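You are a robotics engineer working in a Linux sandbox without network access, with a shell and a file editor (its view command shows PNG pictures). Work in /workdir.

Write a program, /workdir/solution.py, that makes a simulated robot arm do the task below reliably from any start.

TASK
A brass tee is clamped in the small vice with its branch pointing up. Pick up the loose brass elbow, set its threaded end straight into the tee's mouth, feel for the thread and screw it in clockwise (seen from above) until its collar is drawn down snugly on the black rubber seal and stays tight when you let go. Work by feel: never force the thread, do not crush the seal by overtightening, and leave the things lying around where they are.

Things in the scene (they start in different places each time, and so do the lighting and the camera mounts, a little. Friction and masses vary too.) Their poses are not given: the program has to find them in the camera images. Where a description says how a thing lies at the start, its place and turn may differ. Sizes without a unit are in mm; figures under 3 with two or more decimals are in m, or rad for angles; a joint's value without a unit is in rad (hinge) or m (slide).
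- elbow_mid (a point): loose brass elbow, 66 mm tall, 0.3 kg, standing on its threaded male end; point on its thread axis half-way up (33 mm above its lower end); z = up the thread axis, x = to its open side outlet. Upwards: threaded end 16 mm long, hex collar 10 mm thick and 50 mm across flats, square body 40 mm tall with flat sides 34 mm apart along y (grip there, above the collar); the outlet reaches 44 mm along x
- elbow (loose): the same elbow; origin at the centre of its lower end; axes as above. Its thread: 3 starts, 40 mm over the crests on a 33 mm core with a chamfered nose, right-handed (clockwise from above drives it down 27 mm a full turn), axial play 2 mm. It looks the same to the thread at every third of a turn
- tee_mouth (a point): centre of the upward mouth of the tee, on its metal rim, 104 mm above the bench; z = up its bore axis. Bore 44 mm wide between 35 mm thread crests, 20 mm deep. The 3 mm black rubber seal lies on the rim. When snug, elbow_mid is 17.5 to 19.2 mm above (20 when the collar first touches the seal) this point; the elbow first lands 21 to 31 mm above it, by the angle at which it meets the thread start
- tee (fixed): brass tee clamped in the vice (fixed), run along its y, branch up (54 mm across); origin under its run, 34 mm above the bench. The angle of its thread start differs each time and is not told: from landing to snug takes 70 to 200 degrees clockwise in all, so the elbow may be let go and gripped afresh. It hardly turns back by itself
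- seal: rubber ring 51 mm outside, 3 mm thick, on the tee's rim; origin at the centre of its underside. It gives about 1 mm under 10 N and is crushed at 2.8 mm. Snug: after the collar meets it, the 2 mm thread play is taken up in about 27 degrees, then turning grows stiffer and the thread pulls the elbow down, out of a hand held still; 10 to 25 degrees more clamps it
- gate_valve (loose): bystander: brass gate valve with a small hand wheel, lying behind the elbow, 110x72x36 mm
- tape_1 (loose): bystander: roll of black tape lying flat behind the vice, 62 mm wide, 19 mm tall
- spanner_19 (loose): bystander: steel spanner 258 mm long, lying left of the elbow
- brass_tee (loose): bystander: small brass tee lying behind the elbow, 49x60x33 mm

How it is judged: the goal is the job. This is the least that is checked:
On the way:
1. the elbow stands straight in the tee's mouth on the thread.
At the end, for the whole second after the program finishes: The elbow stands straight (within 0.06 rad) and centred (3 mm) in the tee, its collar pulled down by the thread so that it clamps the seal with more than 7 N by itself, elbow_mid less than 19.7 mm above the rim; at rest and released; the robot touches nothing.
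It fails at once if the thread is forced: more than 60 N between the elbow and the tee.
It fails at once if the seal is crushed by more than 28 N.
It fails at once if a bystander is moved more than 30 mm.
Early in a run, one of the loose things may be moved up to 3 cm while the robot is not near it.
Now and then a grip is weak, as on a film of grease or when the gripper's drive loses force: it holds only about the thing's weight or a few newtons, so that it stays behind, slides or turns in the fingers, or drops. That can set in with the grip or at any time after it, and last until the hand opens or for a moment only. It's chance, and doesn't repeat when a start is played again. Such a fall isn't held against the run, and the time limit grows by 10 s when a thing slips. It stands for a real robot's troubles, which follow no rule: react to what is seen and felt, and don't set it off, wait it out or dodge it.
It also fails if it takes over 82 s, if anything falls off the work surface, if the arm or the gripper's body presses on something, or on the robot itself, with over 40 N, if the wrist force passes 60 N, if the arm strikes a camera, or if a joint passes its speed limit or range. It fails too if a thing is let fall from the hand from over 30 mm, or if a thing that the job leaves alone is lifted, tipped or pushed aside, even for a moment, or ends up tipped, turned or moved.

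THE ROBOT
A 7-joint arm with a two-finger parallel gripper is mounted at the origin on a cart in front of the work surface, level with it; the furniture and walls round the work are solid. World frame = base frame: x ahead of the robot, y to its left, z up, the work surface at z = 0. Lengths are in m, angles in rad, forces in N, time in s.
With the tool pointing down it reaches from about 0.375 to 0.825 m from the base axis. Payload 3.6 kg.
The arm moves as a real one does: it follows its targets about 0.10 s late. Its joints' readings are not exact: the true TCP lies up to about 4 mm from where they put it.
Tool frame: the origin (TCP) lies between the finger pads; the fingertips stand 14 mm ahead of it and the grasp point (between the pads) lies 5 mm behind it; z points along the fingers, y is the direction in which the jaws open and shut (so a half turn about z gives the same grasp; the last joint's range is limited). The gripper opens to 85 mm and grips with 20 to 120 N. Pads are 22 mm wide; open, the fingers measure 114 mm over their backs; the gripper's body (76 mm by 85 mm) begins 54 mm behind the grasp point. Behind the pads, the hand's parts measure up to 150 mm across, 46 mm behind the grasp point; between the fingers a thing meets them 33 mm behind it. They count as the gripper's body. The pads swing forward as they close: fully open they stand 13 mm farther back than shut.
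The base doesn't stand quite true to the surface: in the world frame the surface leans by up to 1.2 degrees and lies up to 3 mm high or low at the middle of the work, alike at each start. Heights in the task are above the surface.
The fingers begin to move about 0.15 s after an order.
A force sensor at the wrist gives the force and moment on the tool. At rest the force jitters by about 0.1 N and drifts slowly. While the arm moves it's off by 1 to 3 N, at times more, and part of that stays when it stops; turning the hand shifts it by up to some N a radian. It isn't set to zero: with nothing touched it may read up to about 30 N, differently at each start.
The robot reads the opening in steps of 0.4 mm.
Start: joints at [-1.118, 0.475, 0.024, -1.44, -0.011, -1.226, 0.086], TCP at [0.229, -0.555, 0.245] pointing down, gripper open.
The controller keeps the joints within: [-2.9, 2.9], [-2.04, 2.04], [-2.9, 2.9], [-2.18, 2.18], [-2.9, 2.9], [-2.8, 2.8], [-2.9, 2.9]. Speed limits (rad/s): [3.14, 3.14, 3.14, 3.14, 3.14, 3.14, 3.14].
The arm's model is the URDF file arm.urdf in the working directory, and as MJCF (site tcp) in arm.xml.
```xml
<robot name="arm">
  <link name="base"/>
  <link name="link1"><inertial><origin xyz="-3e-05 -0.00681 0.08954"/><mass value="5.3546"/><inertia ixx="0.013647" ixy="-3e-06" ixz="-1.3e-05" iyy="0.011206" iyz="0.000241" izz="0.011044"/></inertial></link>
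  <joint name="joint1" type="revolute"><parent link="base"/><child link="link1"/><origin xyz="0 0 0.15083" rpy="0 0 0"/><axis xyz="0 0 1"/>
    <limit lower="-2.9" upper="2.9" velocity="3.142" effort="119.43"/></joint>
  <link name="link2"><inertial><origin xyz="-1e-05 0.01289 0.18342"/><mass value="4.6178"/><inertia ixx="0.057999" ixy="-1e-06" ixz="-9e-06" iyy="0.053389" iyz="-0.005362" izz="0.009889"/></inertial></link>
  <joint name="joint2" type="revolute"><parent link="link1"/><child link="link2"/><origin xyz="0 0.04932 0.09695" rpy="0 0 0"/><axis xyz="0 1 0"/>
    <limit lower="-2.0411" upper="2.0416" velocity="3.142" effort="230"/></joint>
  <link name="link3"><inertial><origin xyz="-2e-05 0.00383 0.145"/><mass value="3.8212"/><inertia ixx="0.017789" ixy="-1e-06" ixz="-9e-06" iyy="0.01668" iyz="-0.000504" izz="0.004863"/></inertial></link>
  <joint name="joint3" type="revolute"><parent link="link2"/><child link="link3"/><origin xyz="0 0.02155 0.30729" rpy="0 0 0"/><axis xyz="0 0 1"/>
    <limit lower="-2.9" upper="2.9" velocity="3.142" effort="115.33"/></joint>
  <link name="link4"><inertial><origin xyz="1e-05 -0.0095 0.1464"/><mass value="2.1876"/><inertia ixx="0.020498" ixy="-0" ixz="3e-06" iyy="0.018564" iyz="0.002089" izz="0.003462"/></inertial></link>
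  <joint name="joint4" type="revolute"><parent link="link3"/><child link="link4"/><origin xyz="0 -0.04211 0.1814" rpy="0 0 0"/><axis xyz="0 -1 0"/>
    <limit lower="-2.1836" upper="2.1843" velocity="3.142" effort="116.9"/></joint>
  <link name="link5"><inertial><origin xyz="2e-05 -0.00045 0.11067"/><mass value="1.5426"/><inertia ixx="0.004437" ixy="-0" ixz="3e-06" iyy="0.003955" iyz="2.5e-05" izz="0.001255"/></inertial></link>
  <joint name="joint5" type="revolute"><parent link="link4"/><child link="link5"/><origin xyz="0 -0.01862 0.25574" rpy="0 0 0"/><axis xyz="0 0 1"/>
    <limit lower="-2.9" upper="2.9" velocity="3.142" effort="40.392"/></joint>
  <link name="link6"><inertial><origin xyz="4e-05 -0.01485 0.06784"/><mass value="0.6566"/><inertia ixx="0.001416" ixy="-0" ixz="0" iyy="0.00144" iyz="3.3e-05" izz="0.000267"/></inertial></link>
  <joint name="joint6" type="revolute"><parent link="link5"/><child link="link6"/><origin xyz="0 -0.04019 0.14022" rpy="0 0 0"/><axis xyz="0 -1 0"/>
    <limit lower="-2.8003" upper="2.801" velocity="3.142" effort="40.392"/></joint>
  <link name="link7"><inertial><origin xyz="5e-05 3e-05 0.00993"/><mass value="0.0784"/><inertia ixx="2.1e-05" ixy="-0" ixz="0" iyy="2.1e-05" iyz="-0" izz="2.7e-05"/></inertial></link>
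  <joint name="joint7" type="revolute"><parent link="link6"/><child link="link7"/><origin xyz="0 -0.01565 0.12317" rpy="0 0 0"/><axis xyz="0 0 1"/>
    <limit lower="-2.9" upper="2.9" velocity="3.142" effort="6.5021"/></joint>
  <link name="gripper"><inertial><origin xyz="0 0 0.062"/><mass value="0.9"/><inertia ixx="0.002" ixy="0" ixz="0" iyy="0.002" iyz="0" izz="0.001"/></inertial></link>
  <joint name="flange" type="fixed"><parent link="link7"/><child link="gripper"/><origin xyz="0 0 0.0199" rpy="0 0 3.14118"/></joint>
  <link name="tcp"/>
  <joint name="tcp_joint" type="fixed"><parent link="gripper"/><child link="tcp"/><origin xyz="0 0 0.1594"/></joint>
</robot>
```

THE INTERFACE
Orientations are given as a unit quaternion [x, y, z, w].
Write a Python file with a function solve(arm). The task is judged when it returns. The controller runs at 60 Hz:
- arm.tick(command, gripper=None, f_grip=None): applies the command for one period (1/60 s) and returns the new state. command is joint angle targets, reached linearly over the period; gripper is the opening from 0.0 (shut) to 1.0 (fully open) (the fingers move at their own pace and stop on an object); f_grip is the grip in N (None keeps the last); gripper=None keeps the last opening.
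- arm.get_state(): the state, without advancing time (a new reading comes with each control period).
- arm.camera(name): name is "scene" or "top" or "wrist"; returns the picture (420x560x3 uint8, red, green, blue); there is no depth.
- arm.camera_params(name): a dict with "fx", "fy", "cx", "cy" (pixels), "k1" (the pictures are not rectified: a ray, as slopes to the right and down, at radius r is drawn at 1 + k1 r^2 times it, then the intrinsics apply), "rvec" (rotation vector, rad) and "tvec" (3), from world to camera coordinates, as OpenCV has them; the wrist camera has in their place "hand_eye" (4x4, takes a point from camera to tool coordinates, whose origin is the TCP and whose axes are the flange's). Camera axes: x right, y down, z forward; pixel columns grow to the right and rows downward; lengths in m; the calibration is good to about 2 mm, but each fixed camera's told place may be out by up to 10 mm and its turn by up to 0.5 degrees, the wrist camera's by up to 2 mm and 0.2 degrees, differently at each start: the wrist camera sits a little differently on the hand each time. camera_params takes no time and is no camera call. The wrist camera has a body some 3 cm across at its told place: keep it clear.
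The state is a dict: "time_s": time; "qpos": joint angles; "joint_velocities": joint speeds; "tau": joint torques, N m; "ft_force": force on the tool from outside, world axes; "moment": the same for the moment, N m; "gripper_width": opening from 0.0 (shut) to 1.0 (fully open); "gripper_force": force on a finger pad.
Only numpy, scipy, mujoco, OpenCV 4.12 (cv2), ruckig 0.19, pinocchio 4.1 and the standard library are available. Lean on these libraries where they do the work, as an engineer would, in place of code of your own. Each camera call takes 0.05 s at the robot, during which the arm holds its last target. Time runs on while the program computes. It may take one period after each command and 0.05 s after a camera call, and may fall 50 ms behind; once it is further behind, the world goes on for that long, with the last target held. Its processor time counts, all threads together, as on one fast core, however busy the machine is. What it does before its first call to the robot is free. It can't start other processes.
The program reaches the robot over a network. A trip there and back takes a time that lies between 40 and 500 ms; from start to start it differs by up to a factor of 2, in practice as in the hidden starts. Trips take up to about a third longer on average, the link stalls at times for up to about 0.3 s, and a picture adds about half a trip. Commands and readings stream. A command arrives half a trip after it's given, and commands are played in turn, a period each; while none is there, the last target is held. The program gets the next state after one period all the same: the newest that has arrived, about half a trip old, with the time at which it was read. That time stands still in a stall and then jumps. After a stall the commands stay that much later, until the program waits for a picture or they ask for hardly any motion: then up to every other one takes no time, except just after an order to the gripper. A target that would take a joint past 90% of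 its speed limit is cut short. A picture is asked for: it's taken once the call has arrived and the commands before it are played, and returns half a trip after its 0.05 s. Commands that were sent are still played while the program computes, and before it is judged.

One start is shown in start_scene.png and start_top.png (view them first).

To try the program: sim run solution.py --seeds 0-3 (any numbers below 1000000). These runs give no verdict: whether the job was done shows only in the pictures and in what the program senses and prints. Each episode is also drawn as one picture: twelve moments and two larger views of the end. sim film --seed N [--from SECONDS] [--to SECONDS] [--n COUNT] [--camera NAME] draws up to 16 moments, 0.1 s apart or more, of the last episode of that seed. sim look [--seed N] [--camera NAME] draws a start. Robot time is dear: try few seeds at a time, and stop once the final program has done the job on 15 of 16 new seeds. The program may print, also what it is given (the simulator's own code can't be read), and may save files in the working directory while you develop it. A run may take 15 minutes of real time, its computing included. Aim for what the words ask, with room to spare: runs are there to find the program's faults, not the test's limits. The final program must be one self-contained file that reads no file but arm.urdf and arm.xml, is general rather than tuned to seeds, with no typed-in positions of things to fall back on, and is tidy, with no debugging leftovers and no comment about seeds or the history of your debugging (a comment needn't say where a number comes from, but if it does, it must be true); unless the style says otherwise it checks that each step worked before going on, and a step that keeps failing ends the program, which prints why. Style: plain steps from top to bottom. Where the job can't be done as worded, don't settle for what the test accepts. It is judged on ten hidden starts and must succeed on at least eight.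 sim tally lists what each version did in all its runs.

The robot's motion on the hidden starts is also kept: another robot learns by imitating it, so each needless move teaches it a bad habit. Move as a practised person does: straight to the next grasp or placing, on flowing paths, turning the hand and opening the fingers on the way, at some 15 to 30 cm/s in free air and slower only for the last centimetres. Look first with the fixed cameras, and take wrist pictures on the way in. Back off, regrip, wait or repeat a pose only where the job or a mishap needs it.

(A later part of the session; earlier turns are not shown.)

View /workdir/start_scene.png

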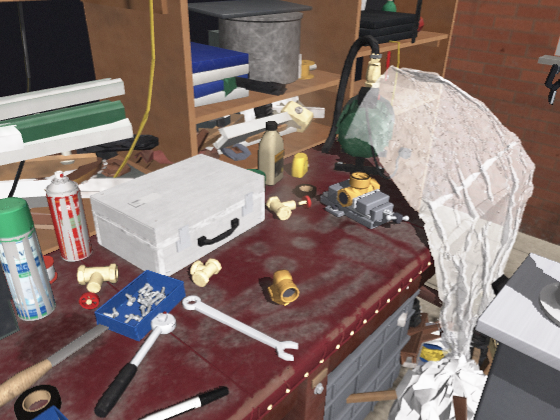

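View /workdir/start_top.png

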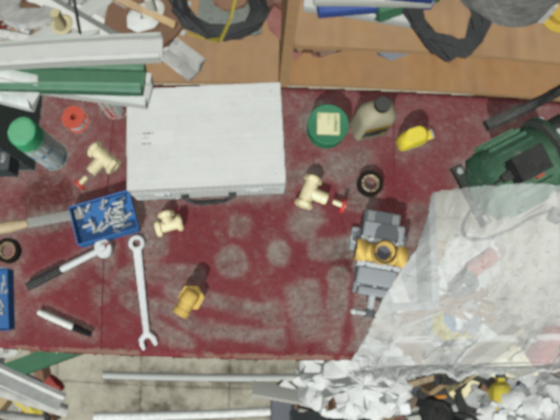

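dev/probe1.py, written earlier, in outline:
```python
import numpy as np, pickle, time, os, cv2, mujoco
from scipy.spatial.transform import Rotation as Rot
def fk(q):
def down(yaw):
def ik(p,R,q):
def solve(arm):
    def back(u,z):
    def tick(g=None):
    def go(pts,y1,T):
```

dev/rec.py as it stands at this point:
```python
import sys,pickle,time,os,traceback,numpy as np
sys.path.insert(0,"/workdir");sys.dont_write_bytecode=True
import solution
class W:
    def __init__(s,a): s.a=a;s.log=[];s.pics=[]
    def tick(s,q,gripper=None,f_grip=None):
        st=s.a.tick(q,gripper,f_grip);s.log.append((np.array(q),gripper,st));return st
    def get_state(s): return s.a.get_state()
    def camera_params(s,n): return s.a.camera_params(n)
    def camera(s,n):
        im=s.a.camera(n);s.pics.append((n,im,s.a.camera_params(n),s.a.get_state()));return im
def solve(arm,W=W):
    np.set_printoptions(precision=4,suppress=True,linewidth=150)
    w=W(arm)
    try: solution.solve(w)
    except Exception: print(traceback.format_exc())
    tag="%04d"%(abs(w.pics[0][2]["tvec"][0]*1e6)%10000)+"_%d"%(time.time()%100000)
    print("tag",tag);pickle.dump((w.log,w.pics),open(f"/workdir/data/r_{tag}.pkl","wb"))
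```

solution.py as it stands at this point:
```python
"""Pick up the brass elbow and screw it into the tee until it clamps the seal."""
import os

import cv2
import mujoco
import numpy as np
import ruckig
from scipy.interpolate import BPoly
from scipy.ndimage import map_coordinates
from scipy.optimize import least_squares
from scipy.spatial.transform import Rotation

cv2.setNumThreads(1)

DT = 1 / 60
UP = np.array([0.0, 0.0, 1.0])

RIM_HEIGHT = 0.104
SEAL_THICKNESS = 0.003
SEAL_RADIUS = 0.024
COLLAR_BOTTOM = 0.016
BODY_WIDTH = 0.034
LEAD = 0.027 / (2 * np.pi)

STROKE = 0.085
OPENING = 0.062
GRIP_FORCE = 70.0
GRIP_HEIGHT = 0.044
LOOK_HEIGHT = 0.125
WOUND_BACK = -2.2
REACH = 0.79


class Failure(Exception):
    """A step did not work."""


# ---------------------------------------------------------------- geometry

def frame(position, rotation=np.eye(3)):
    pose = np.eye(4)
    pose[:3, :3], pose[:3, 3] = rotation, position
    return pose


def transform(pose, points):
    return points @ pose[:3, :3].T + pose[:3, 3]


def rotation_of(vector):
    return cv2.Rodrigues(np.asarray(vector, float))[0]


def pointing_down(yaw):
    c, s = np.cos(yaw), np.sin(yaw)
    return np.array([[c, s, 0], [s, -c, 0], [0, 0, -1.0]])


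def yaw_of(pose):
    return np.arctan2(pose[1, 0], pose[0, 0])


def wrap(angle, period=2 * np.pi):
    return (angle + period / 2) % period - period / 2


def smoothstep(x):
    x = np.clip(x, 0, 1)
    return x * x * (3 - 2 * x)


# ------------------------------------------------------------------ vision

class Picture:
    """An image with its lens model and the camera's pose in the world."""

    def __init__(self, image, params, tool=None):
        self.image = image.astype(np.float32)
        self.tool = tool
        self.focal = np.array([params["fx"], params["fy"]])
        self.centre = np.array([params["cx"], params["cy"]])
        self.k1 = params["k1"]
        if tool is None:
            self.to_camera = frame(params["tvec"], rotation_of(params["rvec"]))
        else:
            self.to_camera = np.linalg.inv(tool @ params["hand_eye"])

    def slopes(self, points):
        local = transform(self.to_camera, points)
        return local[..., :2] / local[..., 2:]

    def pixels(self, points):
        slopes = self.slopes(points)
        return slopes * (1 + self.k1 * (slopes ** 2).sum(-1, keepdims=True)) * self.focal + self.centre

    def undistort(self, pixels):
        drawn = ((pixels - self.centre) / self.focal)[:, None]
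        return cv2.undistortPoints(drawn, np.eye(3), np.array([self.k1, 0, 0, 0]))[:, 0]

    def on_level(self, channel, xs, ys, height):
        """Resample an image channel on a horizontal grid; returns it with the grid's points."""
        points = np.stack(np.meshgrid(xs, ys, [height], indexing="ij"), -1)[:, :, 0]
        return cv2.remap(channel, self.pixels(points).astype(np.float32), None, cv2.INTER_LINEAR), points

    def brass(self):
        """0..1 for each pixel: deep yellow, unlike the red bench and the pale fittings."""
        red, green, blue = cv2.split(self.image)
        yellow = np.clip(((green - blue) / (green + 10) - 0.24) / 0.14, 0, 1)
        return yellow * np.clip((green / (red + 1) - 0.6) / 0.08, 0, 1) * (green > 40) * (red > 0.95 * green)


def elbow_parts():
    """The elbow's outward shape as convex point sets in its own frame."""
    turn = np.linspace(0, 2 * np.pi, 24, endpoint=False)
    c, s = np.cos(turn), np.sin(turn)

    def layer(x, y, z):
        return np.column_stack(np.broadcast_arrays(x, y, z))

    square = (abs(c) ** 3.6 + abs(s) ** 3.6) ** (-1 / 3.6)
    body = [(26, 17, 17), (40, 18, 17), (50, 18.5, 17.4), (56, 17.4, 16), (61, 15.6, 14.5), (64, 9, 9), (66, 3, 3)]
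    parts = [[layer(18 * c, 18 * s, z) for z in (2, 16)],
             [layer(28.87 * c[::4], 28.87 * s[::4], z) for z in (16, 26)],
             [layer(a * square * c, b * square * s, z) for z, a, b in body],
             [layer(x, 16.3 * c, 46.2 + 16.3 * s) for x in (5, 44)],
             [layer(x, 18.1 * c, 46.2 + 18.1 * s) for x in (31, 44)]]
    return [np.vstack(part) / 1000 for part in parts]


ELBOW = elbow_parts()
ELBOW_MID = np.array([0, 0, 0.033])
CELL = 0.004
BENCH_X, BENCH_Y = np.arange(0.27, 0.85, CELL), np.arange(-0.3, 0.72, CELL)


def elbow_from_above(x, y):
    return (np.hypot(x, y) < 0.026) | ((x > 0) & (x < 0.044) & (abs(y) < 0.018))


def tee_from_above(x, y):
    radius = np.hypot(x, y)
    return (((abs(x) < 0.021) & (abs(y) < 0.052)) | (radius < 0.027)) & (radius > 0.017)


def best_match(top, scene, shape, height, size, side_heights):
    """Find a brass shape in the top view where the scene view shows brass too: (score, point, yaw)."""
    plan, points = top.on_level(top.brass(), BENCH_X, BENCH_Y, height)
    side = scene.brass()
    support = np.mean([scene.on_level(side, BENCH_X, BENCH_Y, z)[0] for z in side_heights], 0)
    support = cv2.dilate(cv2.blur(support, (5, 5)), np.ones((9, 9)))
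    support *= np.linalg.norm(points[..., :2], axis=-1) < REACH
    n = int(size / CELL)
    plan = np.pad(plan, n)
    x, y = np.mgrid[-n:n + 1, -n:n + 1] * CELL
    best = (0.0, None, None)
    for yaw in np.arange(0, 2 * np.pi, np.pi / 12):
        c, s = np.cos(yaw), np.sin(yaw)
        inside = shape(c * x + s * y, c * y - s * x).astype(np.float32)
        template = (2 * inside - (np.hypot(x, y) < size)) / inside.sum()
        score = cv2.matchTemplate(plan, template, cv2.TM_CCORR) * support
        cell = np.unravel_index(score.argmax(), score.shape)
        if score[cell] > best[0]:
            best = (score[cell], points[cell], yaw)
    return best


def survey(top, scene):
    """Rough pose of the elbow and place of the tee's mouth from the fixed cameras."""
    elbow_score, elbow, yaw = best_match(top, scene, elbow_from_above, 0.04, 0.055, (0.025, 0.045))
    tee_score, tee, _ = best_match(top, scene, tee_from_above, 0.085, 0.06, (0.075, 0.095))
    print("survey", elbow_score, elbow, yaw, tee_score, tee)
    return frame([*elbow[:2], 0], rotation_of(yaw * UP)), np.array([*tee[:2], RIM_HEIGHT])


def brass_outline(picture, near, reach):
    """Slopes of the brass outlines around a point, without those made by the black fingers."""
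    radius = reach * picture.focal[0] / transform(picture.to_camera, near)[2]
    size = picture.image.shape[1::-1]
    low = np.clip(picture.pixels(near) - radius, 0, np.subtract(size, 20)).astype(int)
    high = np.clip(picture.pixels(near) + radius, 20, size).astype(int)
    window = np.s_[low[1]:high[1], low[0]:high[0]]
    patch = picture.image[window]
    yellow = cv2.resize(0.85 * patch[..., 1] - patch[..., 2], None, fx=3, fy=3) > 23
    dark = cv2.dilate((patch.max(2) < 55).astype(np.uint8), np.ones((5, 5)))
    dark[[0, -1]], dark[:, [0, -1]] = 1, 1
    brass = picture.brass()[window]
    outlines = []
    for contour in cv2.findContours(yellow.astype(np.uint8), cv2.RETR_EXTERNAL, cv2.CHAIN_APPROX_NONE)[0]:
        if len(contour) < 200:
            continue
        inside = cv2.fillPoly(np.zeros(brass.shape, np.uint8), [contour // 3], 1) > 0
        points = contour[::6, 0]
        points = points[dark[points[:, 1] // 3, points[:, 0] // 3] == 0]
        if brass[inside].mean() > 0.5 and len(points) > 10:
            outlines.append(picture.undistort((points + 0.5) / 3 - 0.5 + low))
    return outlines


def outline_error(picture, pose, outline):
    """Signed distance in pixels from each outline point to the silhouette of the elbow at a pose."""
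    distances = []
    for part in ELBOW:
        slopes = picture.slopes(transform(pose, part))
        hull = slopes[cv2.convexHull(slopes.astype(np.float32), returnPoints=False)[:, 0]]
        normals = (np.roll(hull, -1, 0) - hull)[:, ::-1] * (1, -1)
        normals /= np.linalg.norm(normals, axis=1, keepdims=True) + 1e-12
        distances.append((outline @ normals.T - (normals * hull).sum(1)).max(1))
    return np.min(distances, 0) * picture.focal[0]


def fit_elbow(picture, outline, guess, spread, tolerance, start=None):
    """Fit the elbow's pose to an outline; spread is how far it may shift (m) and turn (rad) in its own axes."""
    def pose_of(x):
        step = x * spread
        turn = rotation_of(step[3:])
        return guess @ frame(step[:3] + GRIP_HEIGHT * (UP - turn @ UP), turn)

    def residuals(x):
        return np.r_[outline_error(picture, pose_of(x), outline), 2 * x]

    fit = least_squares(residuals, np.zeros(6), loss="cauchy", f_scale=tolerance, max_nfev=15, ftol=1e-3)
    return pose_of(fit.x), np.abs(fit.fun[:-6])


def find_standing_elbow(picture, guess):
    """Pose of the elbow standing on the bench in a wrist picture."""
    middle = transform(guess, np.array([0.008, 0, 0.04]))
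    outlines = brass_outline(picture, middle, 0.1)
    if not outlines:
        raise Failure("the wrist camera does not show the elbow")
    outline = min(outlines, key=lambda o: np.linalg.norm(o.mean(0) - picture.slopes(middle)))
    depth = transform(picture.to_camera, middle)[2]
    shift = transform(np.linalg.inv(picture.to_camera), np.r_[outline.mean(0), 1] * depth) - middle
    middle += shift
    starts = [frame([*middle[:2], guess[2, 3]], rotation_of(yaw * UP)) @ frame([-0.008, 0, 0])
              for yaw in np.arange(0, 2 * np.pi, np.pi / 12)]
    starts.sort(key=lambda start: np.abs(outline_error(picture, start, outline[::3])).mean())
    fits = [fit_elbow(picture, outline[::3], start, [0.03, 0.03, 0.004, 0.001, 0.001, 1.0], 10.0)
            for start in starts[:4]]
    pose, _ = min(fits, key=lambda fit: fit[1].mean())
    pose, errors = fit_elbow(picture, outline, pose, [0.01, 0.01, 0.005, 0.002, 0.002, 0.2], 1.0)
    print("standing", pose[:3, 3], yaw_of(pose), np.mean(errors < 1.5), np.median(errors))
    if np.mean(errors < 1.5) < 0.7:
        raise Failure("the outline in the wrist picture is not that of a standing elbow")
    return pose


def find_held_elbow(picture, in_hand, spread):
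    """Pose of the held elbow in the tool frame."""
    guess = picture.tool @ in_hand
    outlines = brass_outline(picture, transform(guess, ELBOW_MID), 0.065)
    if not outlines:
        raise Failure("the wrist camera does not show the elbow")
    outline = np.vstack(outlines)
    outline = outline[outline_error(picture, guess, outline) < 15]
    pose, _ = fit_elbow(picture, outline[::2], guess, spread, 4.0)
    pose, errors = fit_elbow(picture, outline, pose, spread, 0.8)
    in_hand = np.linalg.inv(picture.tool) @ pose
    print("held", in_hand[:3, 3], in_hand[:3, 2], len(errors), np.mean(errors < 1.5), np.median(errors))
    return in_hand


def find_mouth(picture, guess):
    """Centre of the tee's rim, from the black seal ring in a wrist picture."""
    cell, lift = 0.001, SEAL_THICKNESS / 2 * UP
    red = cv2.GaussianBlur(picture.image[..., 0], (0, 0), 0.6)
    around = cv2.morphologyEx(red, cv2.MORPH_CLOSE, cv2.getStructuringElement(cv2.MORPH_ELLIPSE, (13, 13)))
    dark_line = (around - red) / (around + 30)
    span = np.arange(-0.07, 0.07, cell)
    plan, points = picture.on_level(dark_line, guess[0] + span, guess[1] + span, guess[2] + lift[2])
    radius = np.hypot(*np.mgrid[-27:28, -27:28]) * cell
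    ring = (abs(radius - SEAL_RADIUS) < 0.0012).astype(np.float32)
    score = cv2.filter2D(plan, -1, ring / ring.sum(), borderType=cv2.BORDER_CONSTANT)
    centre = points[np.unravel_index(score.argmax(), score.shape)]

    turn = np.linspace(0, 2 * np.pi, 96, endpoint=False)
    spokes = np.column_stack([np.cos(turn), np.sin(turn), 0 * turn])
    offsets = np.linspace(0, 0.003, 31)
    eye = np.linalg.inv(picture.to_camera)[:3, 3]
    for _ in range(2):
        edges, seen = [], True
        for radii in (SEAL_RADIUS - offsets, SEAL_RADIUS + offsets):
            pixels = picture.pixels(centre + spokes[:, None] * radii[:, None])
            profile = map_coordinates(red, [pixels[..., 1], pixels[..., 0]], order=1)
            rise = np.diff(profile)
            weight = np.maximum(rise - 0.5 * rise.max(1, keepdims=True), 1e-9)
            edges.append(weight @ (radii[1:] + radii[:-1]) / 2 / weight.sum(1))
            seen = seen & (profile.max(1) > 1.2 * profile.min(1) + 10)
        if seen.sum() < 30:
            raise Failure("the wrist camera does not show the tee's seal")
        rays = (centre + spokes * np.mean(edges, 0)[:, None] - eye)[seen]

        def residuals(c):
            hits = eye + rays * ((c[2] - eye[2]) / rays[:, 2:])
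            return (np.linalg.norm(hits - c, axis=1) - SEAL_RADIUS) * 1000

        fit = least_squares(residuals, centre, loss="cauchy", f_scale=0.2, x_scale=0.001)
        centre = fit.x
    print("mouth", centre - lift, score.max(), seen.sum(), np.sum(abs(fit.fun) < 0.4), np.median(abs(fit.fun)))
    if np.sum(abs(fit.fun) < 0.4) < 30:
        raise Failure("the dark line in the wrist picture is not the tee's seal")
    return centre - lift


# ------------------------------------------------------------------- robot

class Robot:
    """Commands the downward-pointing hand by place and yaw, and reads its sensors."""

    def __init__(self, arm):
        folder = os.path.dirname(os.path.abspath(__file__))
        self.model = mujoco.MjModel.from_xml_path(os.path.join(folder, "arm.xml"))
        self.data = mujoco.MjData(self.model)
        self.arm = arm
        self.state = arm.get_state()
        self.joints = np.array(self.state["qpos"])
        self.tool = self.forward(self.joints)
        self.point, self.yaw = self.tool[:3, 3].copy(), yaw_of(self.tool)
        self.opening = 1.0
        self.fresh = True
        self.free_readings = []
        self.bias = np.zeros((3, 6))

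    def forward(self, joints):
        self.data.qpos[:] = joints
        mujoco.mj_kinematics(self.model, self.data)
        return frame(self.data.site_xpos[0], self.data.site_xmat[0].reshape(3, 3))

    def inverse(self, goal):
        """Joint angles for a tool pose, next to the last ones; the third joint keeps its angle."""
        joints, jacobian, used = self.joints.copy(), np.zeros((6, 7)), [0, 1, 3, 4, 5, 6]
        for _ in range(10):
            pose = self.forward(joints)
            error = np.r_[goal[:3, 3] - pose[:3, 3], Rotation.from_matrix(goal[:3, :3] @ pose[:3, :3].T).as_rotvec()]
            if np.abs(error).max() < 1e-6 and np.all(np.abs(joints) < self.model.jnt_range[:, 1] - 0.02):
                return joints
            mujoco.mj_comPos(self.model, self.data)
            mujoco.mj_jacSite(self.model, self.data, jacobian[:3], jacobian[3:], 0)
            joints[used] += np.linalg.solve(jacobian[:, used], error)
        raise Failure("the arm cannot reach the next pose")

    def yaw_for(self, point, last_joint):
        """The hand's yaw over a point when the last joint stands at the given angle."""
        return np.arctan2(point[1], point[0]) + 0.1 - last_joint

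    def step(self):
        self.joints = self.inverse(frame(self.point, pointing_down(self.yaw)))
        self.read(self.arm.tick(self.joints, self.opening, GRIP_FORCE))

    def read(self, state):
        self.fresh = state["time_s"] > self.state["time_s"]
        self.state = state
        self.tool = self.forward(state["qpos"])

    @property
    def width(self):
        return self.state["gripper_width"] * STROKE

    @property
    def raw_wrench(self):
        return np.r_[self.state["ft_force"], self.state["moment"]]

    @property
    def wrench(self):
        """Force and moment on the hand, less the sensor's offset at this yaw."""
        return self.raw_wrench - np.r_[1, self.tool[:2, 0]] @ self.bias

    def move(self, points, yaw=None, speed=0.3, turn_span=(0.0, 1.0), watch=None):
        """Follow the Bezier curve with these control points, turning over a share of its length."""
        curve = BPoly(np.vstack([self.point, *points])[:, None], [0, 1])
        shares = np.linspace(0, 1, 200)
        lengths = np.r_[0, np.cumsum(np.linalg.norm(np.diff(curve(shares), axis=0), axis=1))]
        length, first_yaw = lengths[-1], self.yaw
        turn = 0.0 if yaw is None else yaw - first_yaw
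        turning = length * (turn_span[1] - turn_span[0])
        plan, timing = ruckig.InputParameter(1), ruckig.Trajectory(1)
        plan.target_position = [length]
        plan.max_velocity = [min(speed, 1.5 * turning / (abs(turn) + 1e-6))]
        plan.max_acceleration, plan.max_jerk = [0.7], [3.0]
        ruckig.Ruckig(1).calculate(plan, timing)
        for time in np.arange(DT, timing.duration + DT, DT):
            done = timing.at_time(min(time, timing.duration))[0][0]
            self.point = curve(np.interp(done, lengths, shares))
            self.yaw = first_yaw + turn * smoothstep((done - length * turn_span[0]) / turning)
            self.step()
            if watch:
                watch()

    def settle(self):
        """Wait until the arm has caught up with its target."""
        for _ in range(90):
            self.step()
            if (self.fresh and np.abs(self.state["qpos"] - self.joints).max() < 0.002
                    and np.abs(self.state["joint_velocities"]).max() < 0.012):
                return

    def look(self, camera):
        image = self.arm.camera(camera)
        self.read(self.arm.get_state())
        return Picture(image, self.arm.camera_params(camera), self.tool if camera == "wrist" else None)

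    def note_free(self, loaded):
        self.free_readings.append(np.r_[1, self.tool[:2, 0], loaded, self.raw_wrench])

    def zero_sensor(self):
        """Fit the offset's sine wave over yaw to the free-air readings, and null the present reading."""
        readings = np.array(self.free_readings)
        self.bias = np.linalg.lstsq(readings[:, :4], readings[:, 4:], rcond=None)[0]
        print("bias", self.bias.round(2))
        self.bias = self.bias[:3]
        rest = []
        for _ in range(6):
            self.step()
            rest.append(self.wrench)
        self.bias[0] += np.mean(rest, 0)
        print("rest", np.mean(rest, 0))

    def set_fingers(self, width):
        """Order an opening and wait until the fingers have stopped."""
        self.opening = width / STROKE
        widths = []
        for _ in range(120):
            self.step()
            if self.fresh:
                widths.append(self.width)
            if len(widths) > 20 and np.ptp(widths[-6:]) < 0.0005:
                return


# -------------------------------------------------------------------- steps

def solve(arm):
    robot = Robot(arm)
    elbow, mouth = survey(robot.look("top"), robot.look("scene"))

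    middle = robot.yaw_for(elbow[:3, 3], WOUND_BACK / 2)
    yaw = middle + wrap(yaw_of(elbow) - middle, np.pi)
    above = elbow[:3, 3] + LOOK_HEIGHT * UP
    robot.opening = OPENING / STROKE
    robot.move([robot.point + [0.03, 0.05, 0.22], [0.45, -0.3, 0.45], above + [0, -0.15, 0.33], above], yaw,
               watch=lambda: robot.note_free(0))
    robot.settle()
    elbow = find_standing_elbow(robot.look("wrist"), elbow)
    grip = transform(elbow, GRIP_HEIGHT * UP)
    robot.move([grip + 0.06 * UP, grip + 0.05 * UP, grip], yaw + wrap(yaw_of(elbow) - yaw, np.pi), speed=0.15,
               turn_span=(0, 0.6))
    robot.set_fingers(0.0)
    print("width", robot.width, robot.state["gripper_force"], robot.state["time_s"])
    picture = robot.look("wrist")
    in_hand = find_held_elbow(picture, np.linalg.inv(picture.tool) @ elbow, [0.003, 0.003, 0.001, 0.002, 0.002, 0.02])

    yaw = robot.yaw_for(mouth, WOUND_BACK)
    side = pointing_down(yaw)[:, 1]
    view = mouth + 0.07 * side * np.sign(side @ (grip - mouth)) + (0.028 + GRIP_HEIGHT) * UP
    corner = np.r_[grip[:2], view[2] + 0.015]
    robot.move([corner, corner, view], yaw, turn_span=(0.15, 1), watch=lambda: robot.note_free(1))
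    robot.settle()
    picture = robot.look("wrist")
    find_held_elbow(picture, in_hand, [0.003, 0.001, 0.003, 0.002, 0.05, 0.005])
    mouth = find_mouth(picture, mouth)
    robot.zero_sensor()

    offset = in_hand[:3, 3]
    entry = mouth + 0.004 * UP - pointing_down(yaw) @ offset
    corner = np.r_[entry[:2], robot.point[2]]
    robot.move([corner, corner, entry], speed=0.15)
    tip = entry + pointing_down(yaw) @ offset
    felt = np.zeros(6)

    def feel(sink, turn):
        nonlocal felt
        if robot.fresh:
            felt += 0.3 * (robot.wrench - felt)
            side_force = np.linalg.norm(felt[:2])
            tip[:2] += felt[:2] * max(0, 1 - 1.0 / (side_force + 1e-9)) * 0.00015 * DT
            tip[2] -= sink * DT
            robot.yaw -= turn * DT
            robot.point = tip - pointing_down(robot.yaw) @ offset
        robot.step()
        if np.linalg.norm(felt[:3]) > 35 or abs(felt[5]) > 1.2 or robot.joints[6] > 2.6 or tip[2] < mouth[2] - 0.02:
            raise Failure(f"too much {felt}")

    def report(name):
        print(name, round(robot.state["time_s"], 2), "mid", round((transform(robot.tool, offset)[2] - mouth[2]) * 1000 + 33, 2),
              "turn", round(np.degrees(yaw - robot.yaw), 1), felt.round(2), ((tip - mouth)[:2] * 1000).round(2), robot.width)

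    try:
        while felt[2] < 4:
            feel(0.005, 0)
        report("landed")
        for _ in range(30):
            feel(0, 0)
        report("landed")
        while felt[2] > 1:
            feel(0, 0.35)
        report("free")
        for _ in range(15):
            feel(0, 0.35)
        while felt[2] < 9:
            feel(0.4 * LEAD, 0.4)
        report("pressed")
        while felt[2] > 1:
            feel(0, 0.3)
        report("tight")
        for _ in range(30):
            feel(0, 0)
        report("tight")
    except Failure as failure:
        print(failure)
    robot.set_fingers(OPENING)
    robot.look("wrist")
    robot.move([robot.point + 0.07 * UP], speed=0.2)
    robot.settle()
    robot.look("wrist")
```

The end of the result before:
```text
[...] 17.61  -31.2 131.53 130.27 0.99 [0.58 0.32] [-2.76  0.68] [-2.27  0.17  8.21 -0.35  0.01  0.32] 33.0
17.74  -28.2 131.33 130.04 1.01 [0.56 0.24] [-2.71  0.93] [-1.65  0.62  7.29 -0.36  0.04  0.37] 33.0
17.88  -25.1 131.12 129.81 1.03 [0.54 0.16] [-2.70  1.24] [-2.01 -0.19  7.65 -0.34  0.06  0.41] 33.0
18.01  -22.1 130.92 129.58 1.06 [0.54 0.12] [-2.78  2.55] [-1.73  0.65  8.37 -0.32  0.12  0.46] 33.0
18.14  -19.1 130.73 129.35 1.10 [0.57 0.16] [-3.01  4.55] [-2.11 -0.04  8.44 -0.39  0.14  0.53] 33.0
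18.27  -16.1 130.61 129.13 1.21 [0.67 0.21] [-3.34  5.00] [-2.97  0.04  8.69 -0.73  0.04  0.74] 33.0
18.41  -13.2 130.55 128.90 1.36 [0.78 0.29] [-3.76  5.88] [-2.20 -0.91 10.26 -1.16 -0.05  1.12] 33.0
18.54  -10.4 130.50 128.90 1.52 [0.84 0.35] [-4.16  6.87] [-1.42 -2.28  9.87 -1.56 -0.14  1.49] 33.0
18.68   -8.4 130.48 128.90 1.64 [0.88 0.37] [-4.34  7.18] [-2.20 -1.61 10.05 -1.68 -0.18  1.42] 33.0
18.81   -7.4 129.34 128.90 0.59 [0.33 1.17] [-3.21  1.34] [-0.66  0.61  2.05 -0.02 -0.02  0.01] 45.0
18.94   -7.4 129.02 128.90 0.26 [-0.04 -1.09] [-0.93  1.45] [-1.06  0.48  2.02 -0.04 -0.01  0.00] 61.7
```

```bash
cd /workdir; python - <<'E'
s=open("solution.py").read()
s=s.replace('''# ------------------------------------------------------------------- robot
''','''def find_bench_normal(high, low, foot):
    """Upward normal of the bench, from how its stains shift between two wrist pictures at different heights."""
    cell = 0.0007
    span = np.arange(-0.16, 0.16, cell)
    plans, usable = [], 1
    for picture in (high, low):
        red, green, blue = cv2.split(picture.image)
        greyness = np.clip(400 * (green / (red + 1) - 0.35), 0, 255)
        bench = (red > 55) & (red < 253) & (green < 0.98 * red) & (green - blue < 0.2 * green)
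        plan, points = picture.on_level(np.dstack([greyness, bench]), foot[0] + span, foot[1] + span, foot[2])
        plans.append(cv2.GaussianBlur(plan[..., 0], (0, 0), 0.8).astype(np.uint8))
        usable &= cv2.erode((plan[..., 1] > 0.99).astype(np.uint8), np.ones((19, 19)))
    marks = cv2.goodFeaturesToTrack(plans[0], 500, 0.005, 7, mask=usable, blockSize=7)
    if marks is None or len(marks) < 40:
        raise Failure("the wrist pictures show too little of the bench")
    moved, found, _ = cv2.calcOpticalFlowPyrLK(*plans, marks, None, winSize=(17, 17), maxLevel=1)
    eyes = [np.linalg.inv(picture.to_camera)[:3, 3] for picture in (high, low)]
    rays = [points[0, 0] + np.pad(cells[found[:, 0] > 0, 0, ::-1] * cell, ((0, 0), (0, 1))) - eye
            for cells, eye in zip((marks, moved), eyes)]

    def residuals(x):
        normal, height, shift = np.r_[x[:2], 1], x[2], np.r_[x[3:], 0]
        hits = [eye + ray * (((foot - eye) @ normal + height) / (ray @ normal))[:, None]
                for eye, ray in zip((eyes[0] + shift, eyes[1]), rays)]
        return (hits[0] - hits[1])[:, :2].ravel() * 1000

    fit = least_squares(residuals, np.zeros(5), loss="cauchy", f_scale=0.07, x_scale=[1, 1, 0.1, 0.1, 0.1])
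    print("lean", fit.x * 1000, len(marks), np.median(abs(fit.fun)))
    normal = np.r_[fit.x[:2], 1]
    return normal / np.linalg.norm(normal)


# ------------------------------------------------------------------- robot
''')
open("solution.py","w").write(s)
E
cat > dev/t3.py <<'E'
import sys,pickle,glob,time;sys.path[:0]=[".","dev"]
from solution import *
from probe1 import fk
np.set_printoptions(precision=2,suppress=True,linewidth=150)
def P(im,s,wp):
    p,R=fk(s["qpos"]);return Picture(im,wp,frame(p,R))
for f,e in zip(sorted(glob.glob("data/p1*")),([.4995,.282,-.004],[.4713,.337,-.0058])):
    d=pickle.load(open(f,"rb"));p=[P(*x,d["wp"]) for x in d["pics"]];t=time.time()
    find_bench_normal(p[3],p[4],np.array(e));print(time.time()-t)
    find_bench_normal(p[3],p[5],np.array(e))
for f,e in (("4063",[.4995,.282,-.004]),("7213",[.4713,.337,-.0058])):
    log,pics=pickle.load(open(glob.glob(f"data/r_{f}*")[0],"rb"));p=[P(x[1],x[3],x[2]) for x in pics[2:]]
    find_bench_normal(p[0],p[1],np.array(e))
E
OMP_NUM_THREADS=1 python dev/t3.py
```

```text
lean [ 3.41 32.28  0.5  -0.18  0.55] 500 0.5163676951921714
0.25724124908447266
lean [ 6.9  14.98  1.44  0.2   3.36] 500 0.5351592163304608
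lean [-5.7  10.75  1.14 -0.25  0.4 ] 500 0.11628699545511434
0.08988308906555176
lean [ 5.01 14.09  2.2  -0.93  1.3 ] 500 0.14476502797225455
lean [-1.76 17.53  1.21 -0.04 -0.09] 431 0.465440804085282
lean [ 6.1  15.4   0.89  0.01  0.16] 445 0.1538875497900105
```

```bash
cd /workdir; cat > dev/t4.py <<'E'
exec(open("dev/t3.py").read().split("for f,e")[0])
rows=[]
for f,e in (("4063",[.4995,.282,-.004]),("7213",[.4713,.337,-.0058])):
    log,pics=pickle.load(open(glob.glob(f"data/r_{f}*")[0],"rb"));p=[P(x[1],x[3],x[2]) for x in pics[2:4]]
    span=np.arange(-.16,.16,.0007);r=[];r2=[]
    for q in p:
        red,green,blue=cv2.split(q.image)
        r.append(q.on_level(np.clip(400*(green/(red+1)-.35),0,255),e[0]+span,e[1]+span,e[2])[0])
        g=q.on_level(np.log(green+5),e[0]+span,e[1]+span,e[2])[0]
        r2.append(128+1500*(cv2.GaussianBlur(g,(0,0),.9)-cv2.GaussianBlur(g,(0,0),3)))
    rows.append(np.hstack(r+r2))
cv2.imwrite("dev/z.png",np.clip(np.vstack(rows),0,255).astype(np.uint8))
E
python dev/t4.py
```

View /workdir/dev/z.png

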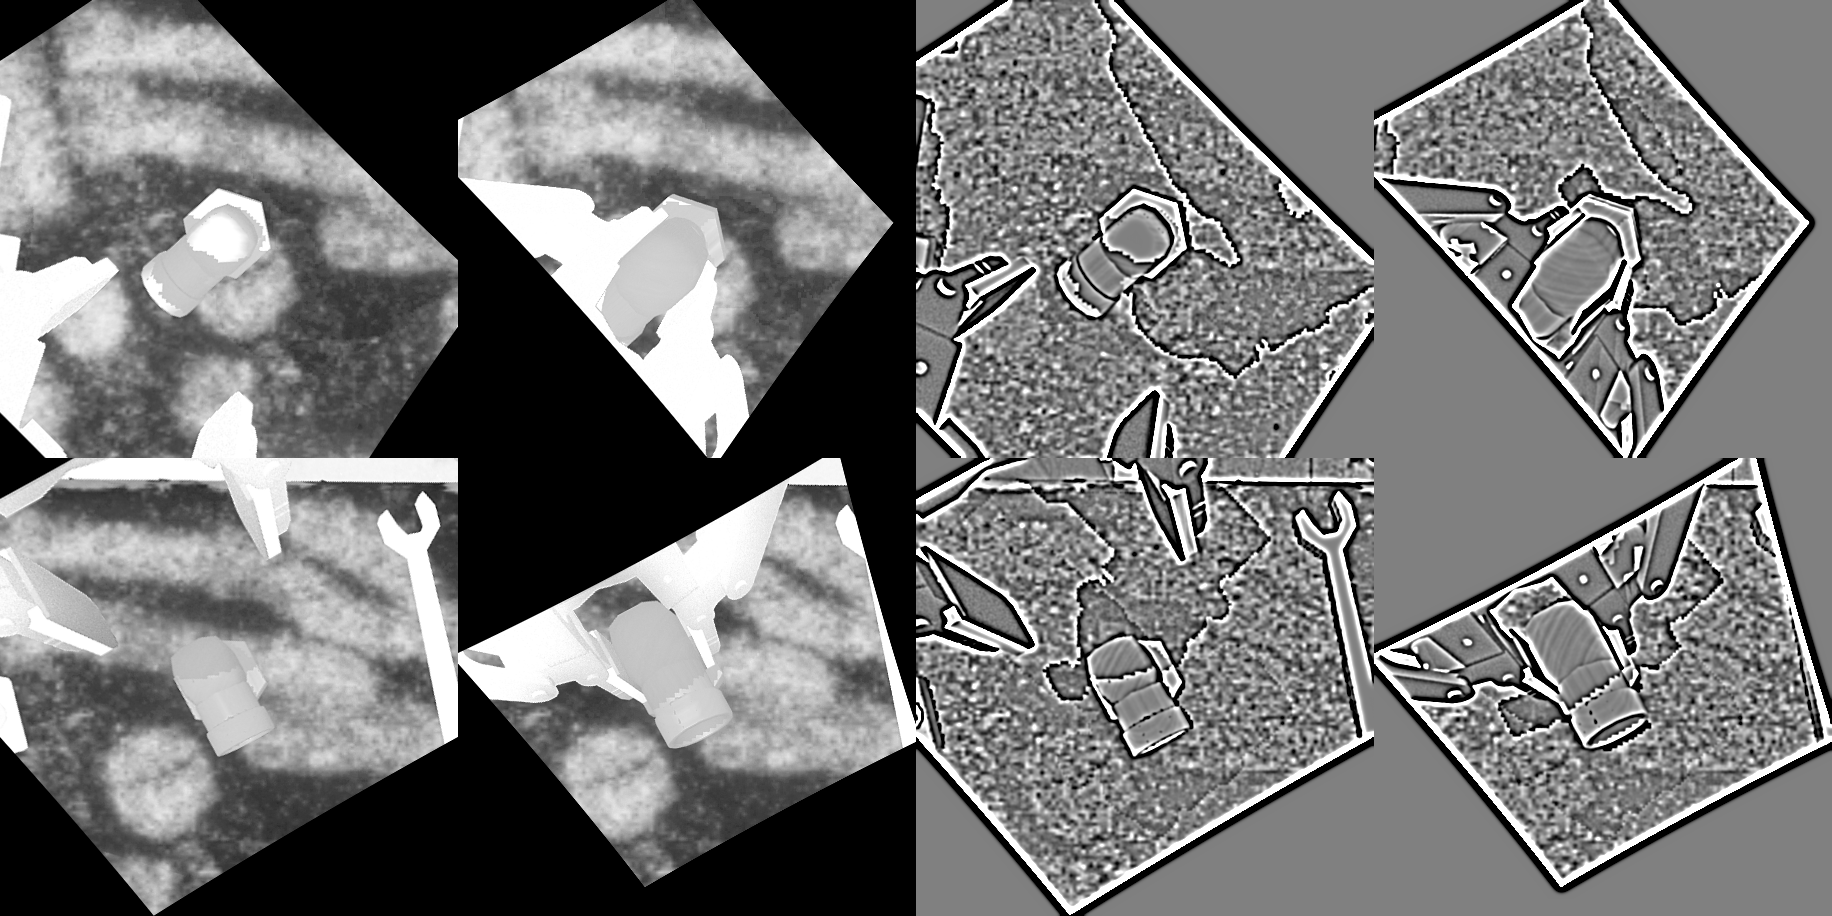

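```bash
cd /workdir; python - <<'E'
s=open("solution.py").read()
s=s.replace("        greyness = np.clip(400 * (green / (red + 1) - 0.35), 0, 255)\n","        greyness = green / (red + 1)\n")
s=s.replace("        plans.append(cv2.GaussianBlur(plan[..., 0], (0, 0), 0.8).astype(np.uint8))\n","""        grain = cv2.GaussianBlur(plan[..., 0], (0, 0), 0.9) - cv2.GaussianBlur(plan[..., 0], (0, 0), 2.5)
        plans.append(np.clip(128 + 4000 * grain, 0, 255).astype(np.uint8))
""").replace("f_scale=0.07","f_scale=0.04").replace("np.ones((19, 19))","np.ones((21, 21))")
open("solution.py","w").write(s)
E
OMP_NUM_THREADS=1 python dev/t3.py;  sed -i 's/greyness = green \/ (red + 1)/greyness = 0.4*np.log(green+5)/' solution.py; OMP_NUM_THREADS=1 python dev/t3.py; sed -i 's/greyness = 0.4\*np.log(green+5)/greyness = green \/ (red + 1)/' solution.py
```

```text
lean [-0.19  7.4   0.65 -0.23  0.75] 500 0.06837566651271554
1.3631846904754639
lean [ 5.62 15.73  0.59  0.21  3.  ] 500 0.054481195273875516
lean [-2.44  7.91  1.23 -0.23  0.39] 500 0.04810598426741031
0.08136630058288574
lean [ 4.52 15.75  1.65 -0.88  0.99] 500 0.04078211629920947
lean [ 1.71 14.41  0.79  0.09 -0.18] 419 0.03378307947921044
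lean [ 4.31 15.16  1.09  0.03  0.1 ] 454 0.022303911455939796
lean [ 1.73  5.06  0.65 -0.24  0.72] 500 0.09139877484093395
0.07524514198303223
lean [ 5.86 15.09  0.91  0.2   3.15] 500 0.0806791557211306
lean [-2.7   8.87  1.29 -0.24  0.39] 500 0.06483456730083104
0.06508851051330566
lean [ 4.42 15.69  1.73 -0.88  1.03] 500 0.05883730145428423
lean [ 2.33 14.18  0.78  0.09 -0.18] 404 0.06164566976016306
lean [ 3.86 15.21  1.12  0.03  0.1 ] 457 0.02943467972588154
```

```bash
cd /workdir; python - <<'E'
s=open("solution.py").read()
s=s.replace("SEAL_RADIUS = 0.024","SEAL_RADIUS = 0.02375")
s=s.replace("        self.opening = 1.0\n","        self.lean = np.zeros(3)\n        self.opening = 1.0\n")
s=s.replace("self.inverse(frame(self.point, pointing_down(self.yaw)))","self.inverse(frame(self.point, self.attitude(self.yaw)))")
s=s.replace("    def step(self):","    def attitude(self, yaw):\n        return rotation_of(self.lean) @ pointing_down(yaw)\n\n    def step(self):")
s=s.replace("    def set_fingers(self, width):","    def set_fingers(self, width, lean=None):").replace("""        widths = []
        for _ in range(120):
""","""        widths, first = [], self.lean
        for i in range(120):
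            if lean is not None:
                self.lean = first + (lean - first) * smoothstep(i / 12)
""")
a=s.index("    elbow = find_standing_elbow(robot.look");b=s.index("    yaw = robot.yaw_for(mouth")
s=s[:a]+'''    high = robot.look("wrist")
    elbow = find_standing_elbow(high, elbow)
    grip = transform(elbow, GRIP_HEIGHT * UP)
    robot.move([grip + 0.06 * UP, grip + 0.05 * UP, grip], yaw + wrap(yaw_of(elbow) - yaw, np.pi), speed=0.15,
               turn_span=(0, 0.6))
    robot.settle()
    normal = find_bench_normal(high, robot.look("wrist"), elbow[:3, 3])
    robot.set_fingers(0.0, np.cross(UP, normal))
    print("width", robot.width, robot.state["gripper_force"], robot.state["time_s"])
    picture = robot.look("wrist")
    elbow[:3, :3] = rotation_of(robot.lean) @ elbow[:3, :3]
    in_hand = find_held_elbow(picture, np.linalg.inv(picture.tool) @ elbow, [0.003, 0.003, 0.001, 0.002, 0.002, 0.02])

'''+s[b:]
a=s.index("    offset = in_hand[:3, 3]")
s=s[:a]+s[a:].replace("pointing_down(","robot.attitude(").replace("mouth + 0.004 * UP","mouth + 0.003 * normal").replace("tip[2] -= sink * DT","tip[:] -= sink * DT * normal").replace("> 1.2 or","> 0.55 or")
a=s.index("        for _ in range(30):\n            feel(0, 0)\n        report(\"landed\")");b=s.index("    except Failure as failure")
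s=s[:a]+'''        z = lambda: transform(robot.tool, offset)[2]
        lift = z() + felt[2] / 17000 + 0.0005 - tip[2]
        for _ in range(20):
            feel(-lift * 3, 0)
        report("free")
        while z() - mouth[2] + 0.033 > 0.0225:
            feel(0.8 * LEAD, 0.8)
        touch = []
        while len(touch) < 3 or tip[2] > np.mean(touch) - 0.0015:
            feel(0.35 * LEAD, 0.35)
            if felt[2] > 1.5:
                touch.append(z() + robot.wrench[2] / 9000)
        report("pressed")
        print("touch", np.mean(touch) * 1000, (np.mean(touch) - mouth[2]) * 1000 + 33)
        while felt[2] > 1 and z() > np.mean(touch) - 0.0015:
            feel(0, 0.25)
        report("tight")
        for _ in range(30):
            feel(0, 0)
        report("tight")
'''+s[b:]
open("solution.py","w").write(s)
E
sim run dev/rec.py --seeds 4-6
```

```text
seed 4: ran (20.95 s, 0.42 s of it while the program computed)
  peaks (forces smoothed over 0.04 s; joint_speed as a share of its limit): {'wrist_N': 8.07, 'joint_speed': 0.82}
  printed:
    survey 0.854897 [0.45  0.348 0.04 ] 0.5235987755982988 0.7176664 [0.47  0.132 0.085]
    standing [ 0.4707  0.3372 -0.0064] 0.4958621730915478 1.0 0.17372162110099443
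    lean [ 4.3708 16.6957  1.8404  0.1881 -0.0285] 431 0.026069313325244314
    width 0.0333072599531616 70.22202014923096 7.5667
    held [ 0.0024 -0.0002  0.0421] [-0.0235  0.0008 -0.9997] 261 0.7969348659003831 0.2759621394913884
    held [ 0.0021 -0.0002  0.0421] [-0.0144  0.0011 -0.9999] 251 0.8007968127490039 0.2533343387844832
    mouth [0.4763 0.1242 0.1017] 0.5523677 96 90 0.09398166628603322
    bias [[-10.75   0.8   -4.14   0.01   0.33   0.04]
     [  0.39  -3.48  -0.69  -0.06  -0.05  -0.09]
     [  4.04   0.9   -0.05   0.07  -0.09  -0.09]
     [ -0.5    0.25  -3.07   0.01   0.01  -0.01]]
    rest [-1.0915  0.9042 -4.1015  0.0397  0.008  -0.0079]
    landed 12.78 mid 30.01 turn 0.0 [-0.45  0.27  4.57  0.05  0.1  -0.02] [-0.02 -0.07] 0.0333072599531616
    free 13.12 mid 29.89 turn 0.0 [-1.97  0.17 11.05  0.01  0.45 -0.05] [-0.04 -0.03] 0.0333072599531616
    pressed 17.28 mid 19.75 turn 148.0 [ 1.06 -1.29  3.1  -0.02  0.03  0.02] [-0.02 -0.32] 0.0333072599531616
    touch 89.86044059269163 21.183458869250018
    tight 17.37 mid 19.67 turn 149.2 [ 1.04 -0.63  3.69  0.    0.03  0.02] [-0.02 -0.33] 0.0333072599531616
    tight 17.87 mid 19.66 turn 149.2 [ 0.88 -0.24  3.66  0.12  0.08  0.03] [-0.01 -0.34] 0.0333072599531616
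    tag 7213_17203
seed 5: ran (21.12 s, 0.33 s of it while the program computed)
  peaks (forces smoothed over 0.04 s; joint_speed as a share of its limit): {'wrist_N': 6.75, 'joint_speed': 0.27}
  printed:
    survey 0.8749036 [0.526 0.272 0.04 ] 5.497787143782138 0.68476003 [0.49  0.076 0.085]
    standing [ 0.4987  0.284  -0.0044] -0.8363075388227863 1.0 0.2312253416109089
    lean [ 2.3458 15.2853  1.1191  0.0861 -0.0493] 395 0.03191515641470799
    width 0.0333072599531616 70.23386836051941 7.4333
    held [-0.0002  0.0002  0.043 ] [ 0.0002  0.0005 -1.    ] 147 0.8299319727891157 0.23213285693825775
    held [-0.0001  0.0003  0.0431] [-0.0134  0.001  -0.9999] 135 0.8814814814814815 0.24823054241306722
    mouth [0.4895 0.0772 0.1027] 0.64478016 96 91 0.0949916063340897
    bias [[  3.9  -17.74  -2.78  -1.12  -0.24   0.09]
     [ -2.98  -0.46   0.64  -0.08   0.13   0.29]
     [  0.25  -3.72   0.48  -0.12  -0.08   0.68]
     [  0.56   0.23  -2.75   0.06   0.01   0.02]]
    rest [-0.0856 -0.4014 -2.3717  0.0381  0.0074  0.0193]
    landed 13.49 mid 22.9 turn 0.0 [-0.66 -0.26  4.1  -0.04  0.11 -0.02] [-0.03 -0.17] 0.0333072599531616
    free 13.82 mid 22.64 turn 0.0 [-1.67 -0.75  8.55 -0.16  0.29 -0.04] [-0.06 -0.16] 0.0333072599531616
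    pressed 16.68 mid 19.31 turn 63.2 [ 0.05  0.34  1.77 -0.17 -0.05  0.02] [-0.08 -0.22] 0.0333072599531616
    touch 90.24091417239472 20.508688226380382
    tight 17.44 mid 19.01 turn 74.2 [ 0.08  0.64  4.53 -0.13 -0.03  0.05] [-0.08 -0.22] 0.0333072599531616
    tight 17.94 mid 18.95 turn 74.2 [ 2.13  0.76  1.94 -0.04 -0.43  0.1 ] [-0.07 -0.22] 0.0333072599531616
    tag 4063_17207
seed 6: ran (21.38 s, 0.56 s of it while the program computed)
  peaks (forces smoothed over 0.04 s; joint_speed as a share of its limit): {'wrist_N': 6.33, 'joint_speed': 0.38}
  printed:
    survey 0.8723666 [0.414 0.2   0.04 ] 2.8797932657906435 0.56863827 [0.646 0.036 0.085]
    standing [ 0.4356  0.1984 -0.002 ] 2.739225949654098 1.0 0.21371386417763172
    lean [ 3.3397 15.6626  2.1875  0.0744  0.0665] 435 0.028987322023124595
    width 0.03295292740046839 70.58872818946838 7.275
    held [-0.0002 -0.0001  0.0417] [-0.0006  0.0101 -0.9999] 236 0.885593220338983 0.25421952066924103
    held [-0.0002  0.      0.0419] [-0.003   0.0094 -1.    ] 190 0.8052631578947368 0.2459153968897225
    mouth [0.6453 0.0412 0.1034] 0.61543363 96 95 0.08670714966264523
    bias [[-8.52 12.5   2.    0.36  0.25 -0.16]
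     [-3.24  3.02  0.1   0.03  0.13 -0.51]
     [-3.41 -3.07  0.14 -0.14  0.03  0.16]
     [ 0.04 -0.6  -3.04 -0.01 -0.02 -0.01]]
    rest [ 0.0146 -0.5064 -3.3683 -0.0176 -0.0223 -0.0056]
    landed 12.3 mid 30.05 turn 0.0 [-0.3   0.3   4.06  0.04  0.04 -0.01] [-0.01 -0.07] 0.03295292740046839
    free 12.64 mid 29.98 turn 0.0 [-0.38  0.72  9.14  0.11  0.04 -0.02] [-0.01 -0.03] 0.03295292740046839
    pressed 16.32 mid 21.32 turn 136.2 [-0.57  0.25  5.88  0.13  0.08  0.07] [-0.07 -0.15] 0.03295292740046839
    touch 92.44896628076333 22.09212295338665
    tight 17.76 mid 20.58 turn 154.6 [-1.77  0.44  7.8  -0.08  0.34  0.22] [-0.17 -0.12] 0.03295292740046839
    tight 18.26 mid 20.4 turn 154.6 [-1.92  0.57  7.26 -0.08  0.36  0.28] [-0.22 -0.11] 0.03295292740046839
    tag 7802_17207
seed 4 drawn, picture: /workdir/pics/film_11_4.png
seed 5 drawn, picture: /workdir/pics/film_11_5.png
seed 6 drawn, picture: /workdir/pics/film_11_6.png
3 run
```

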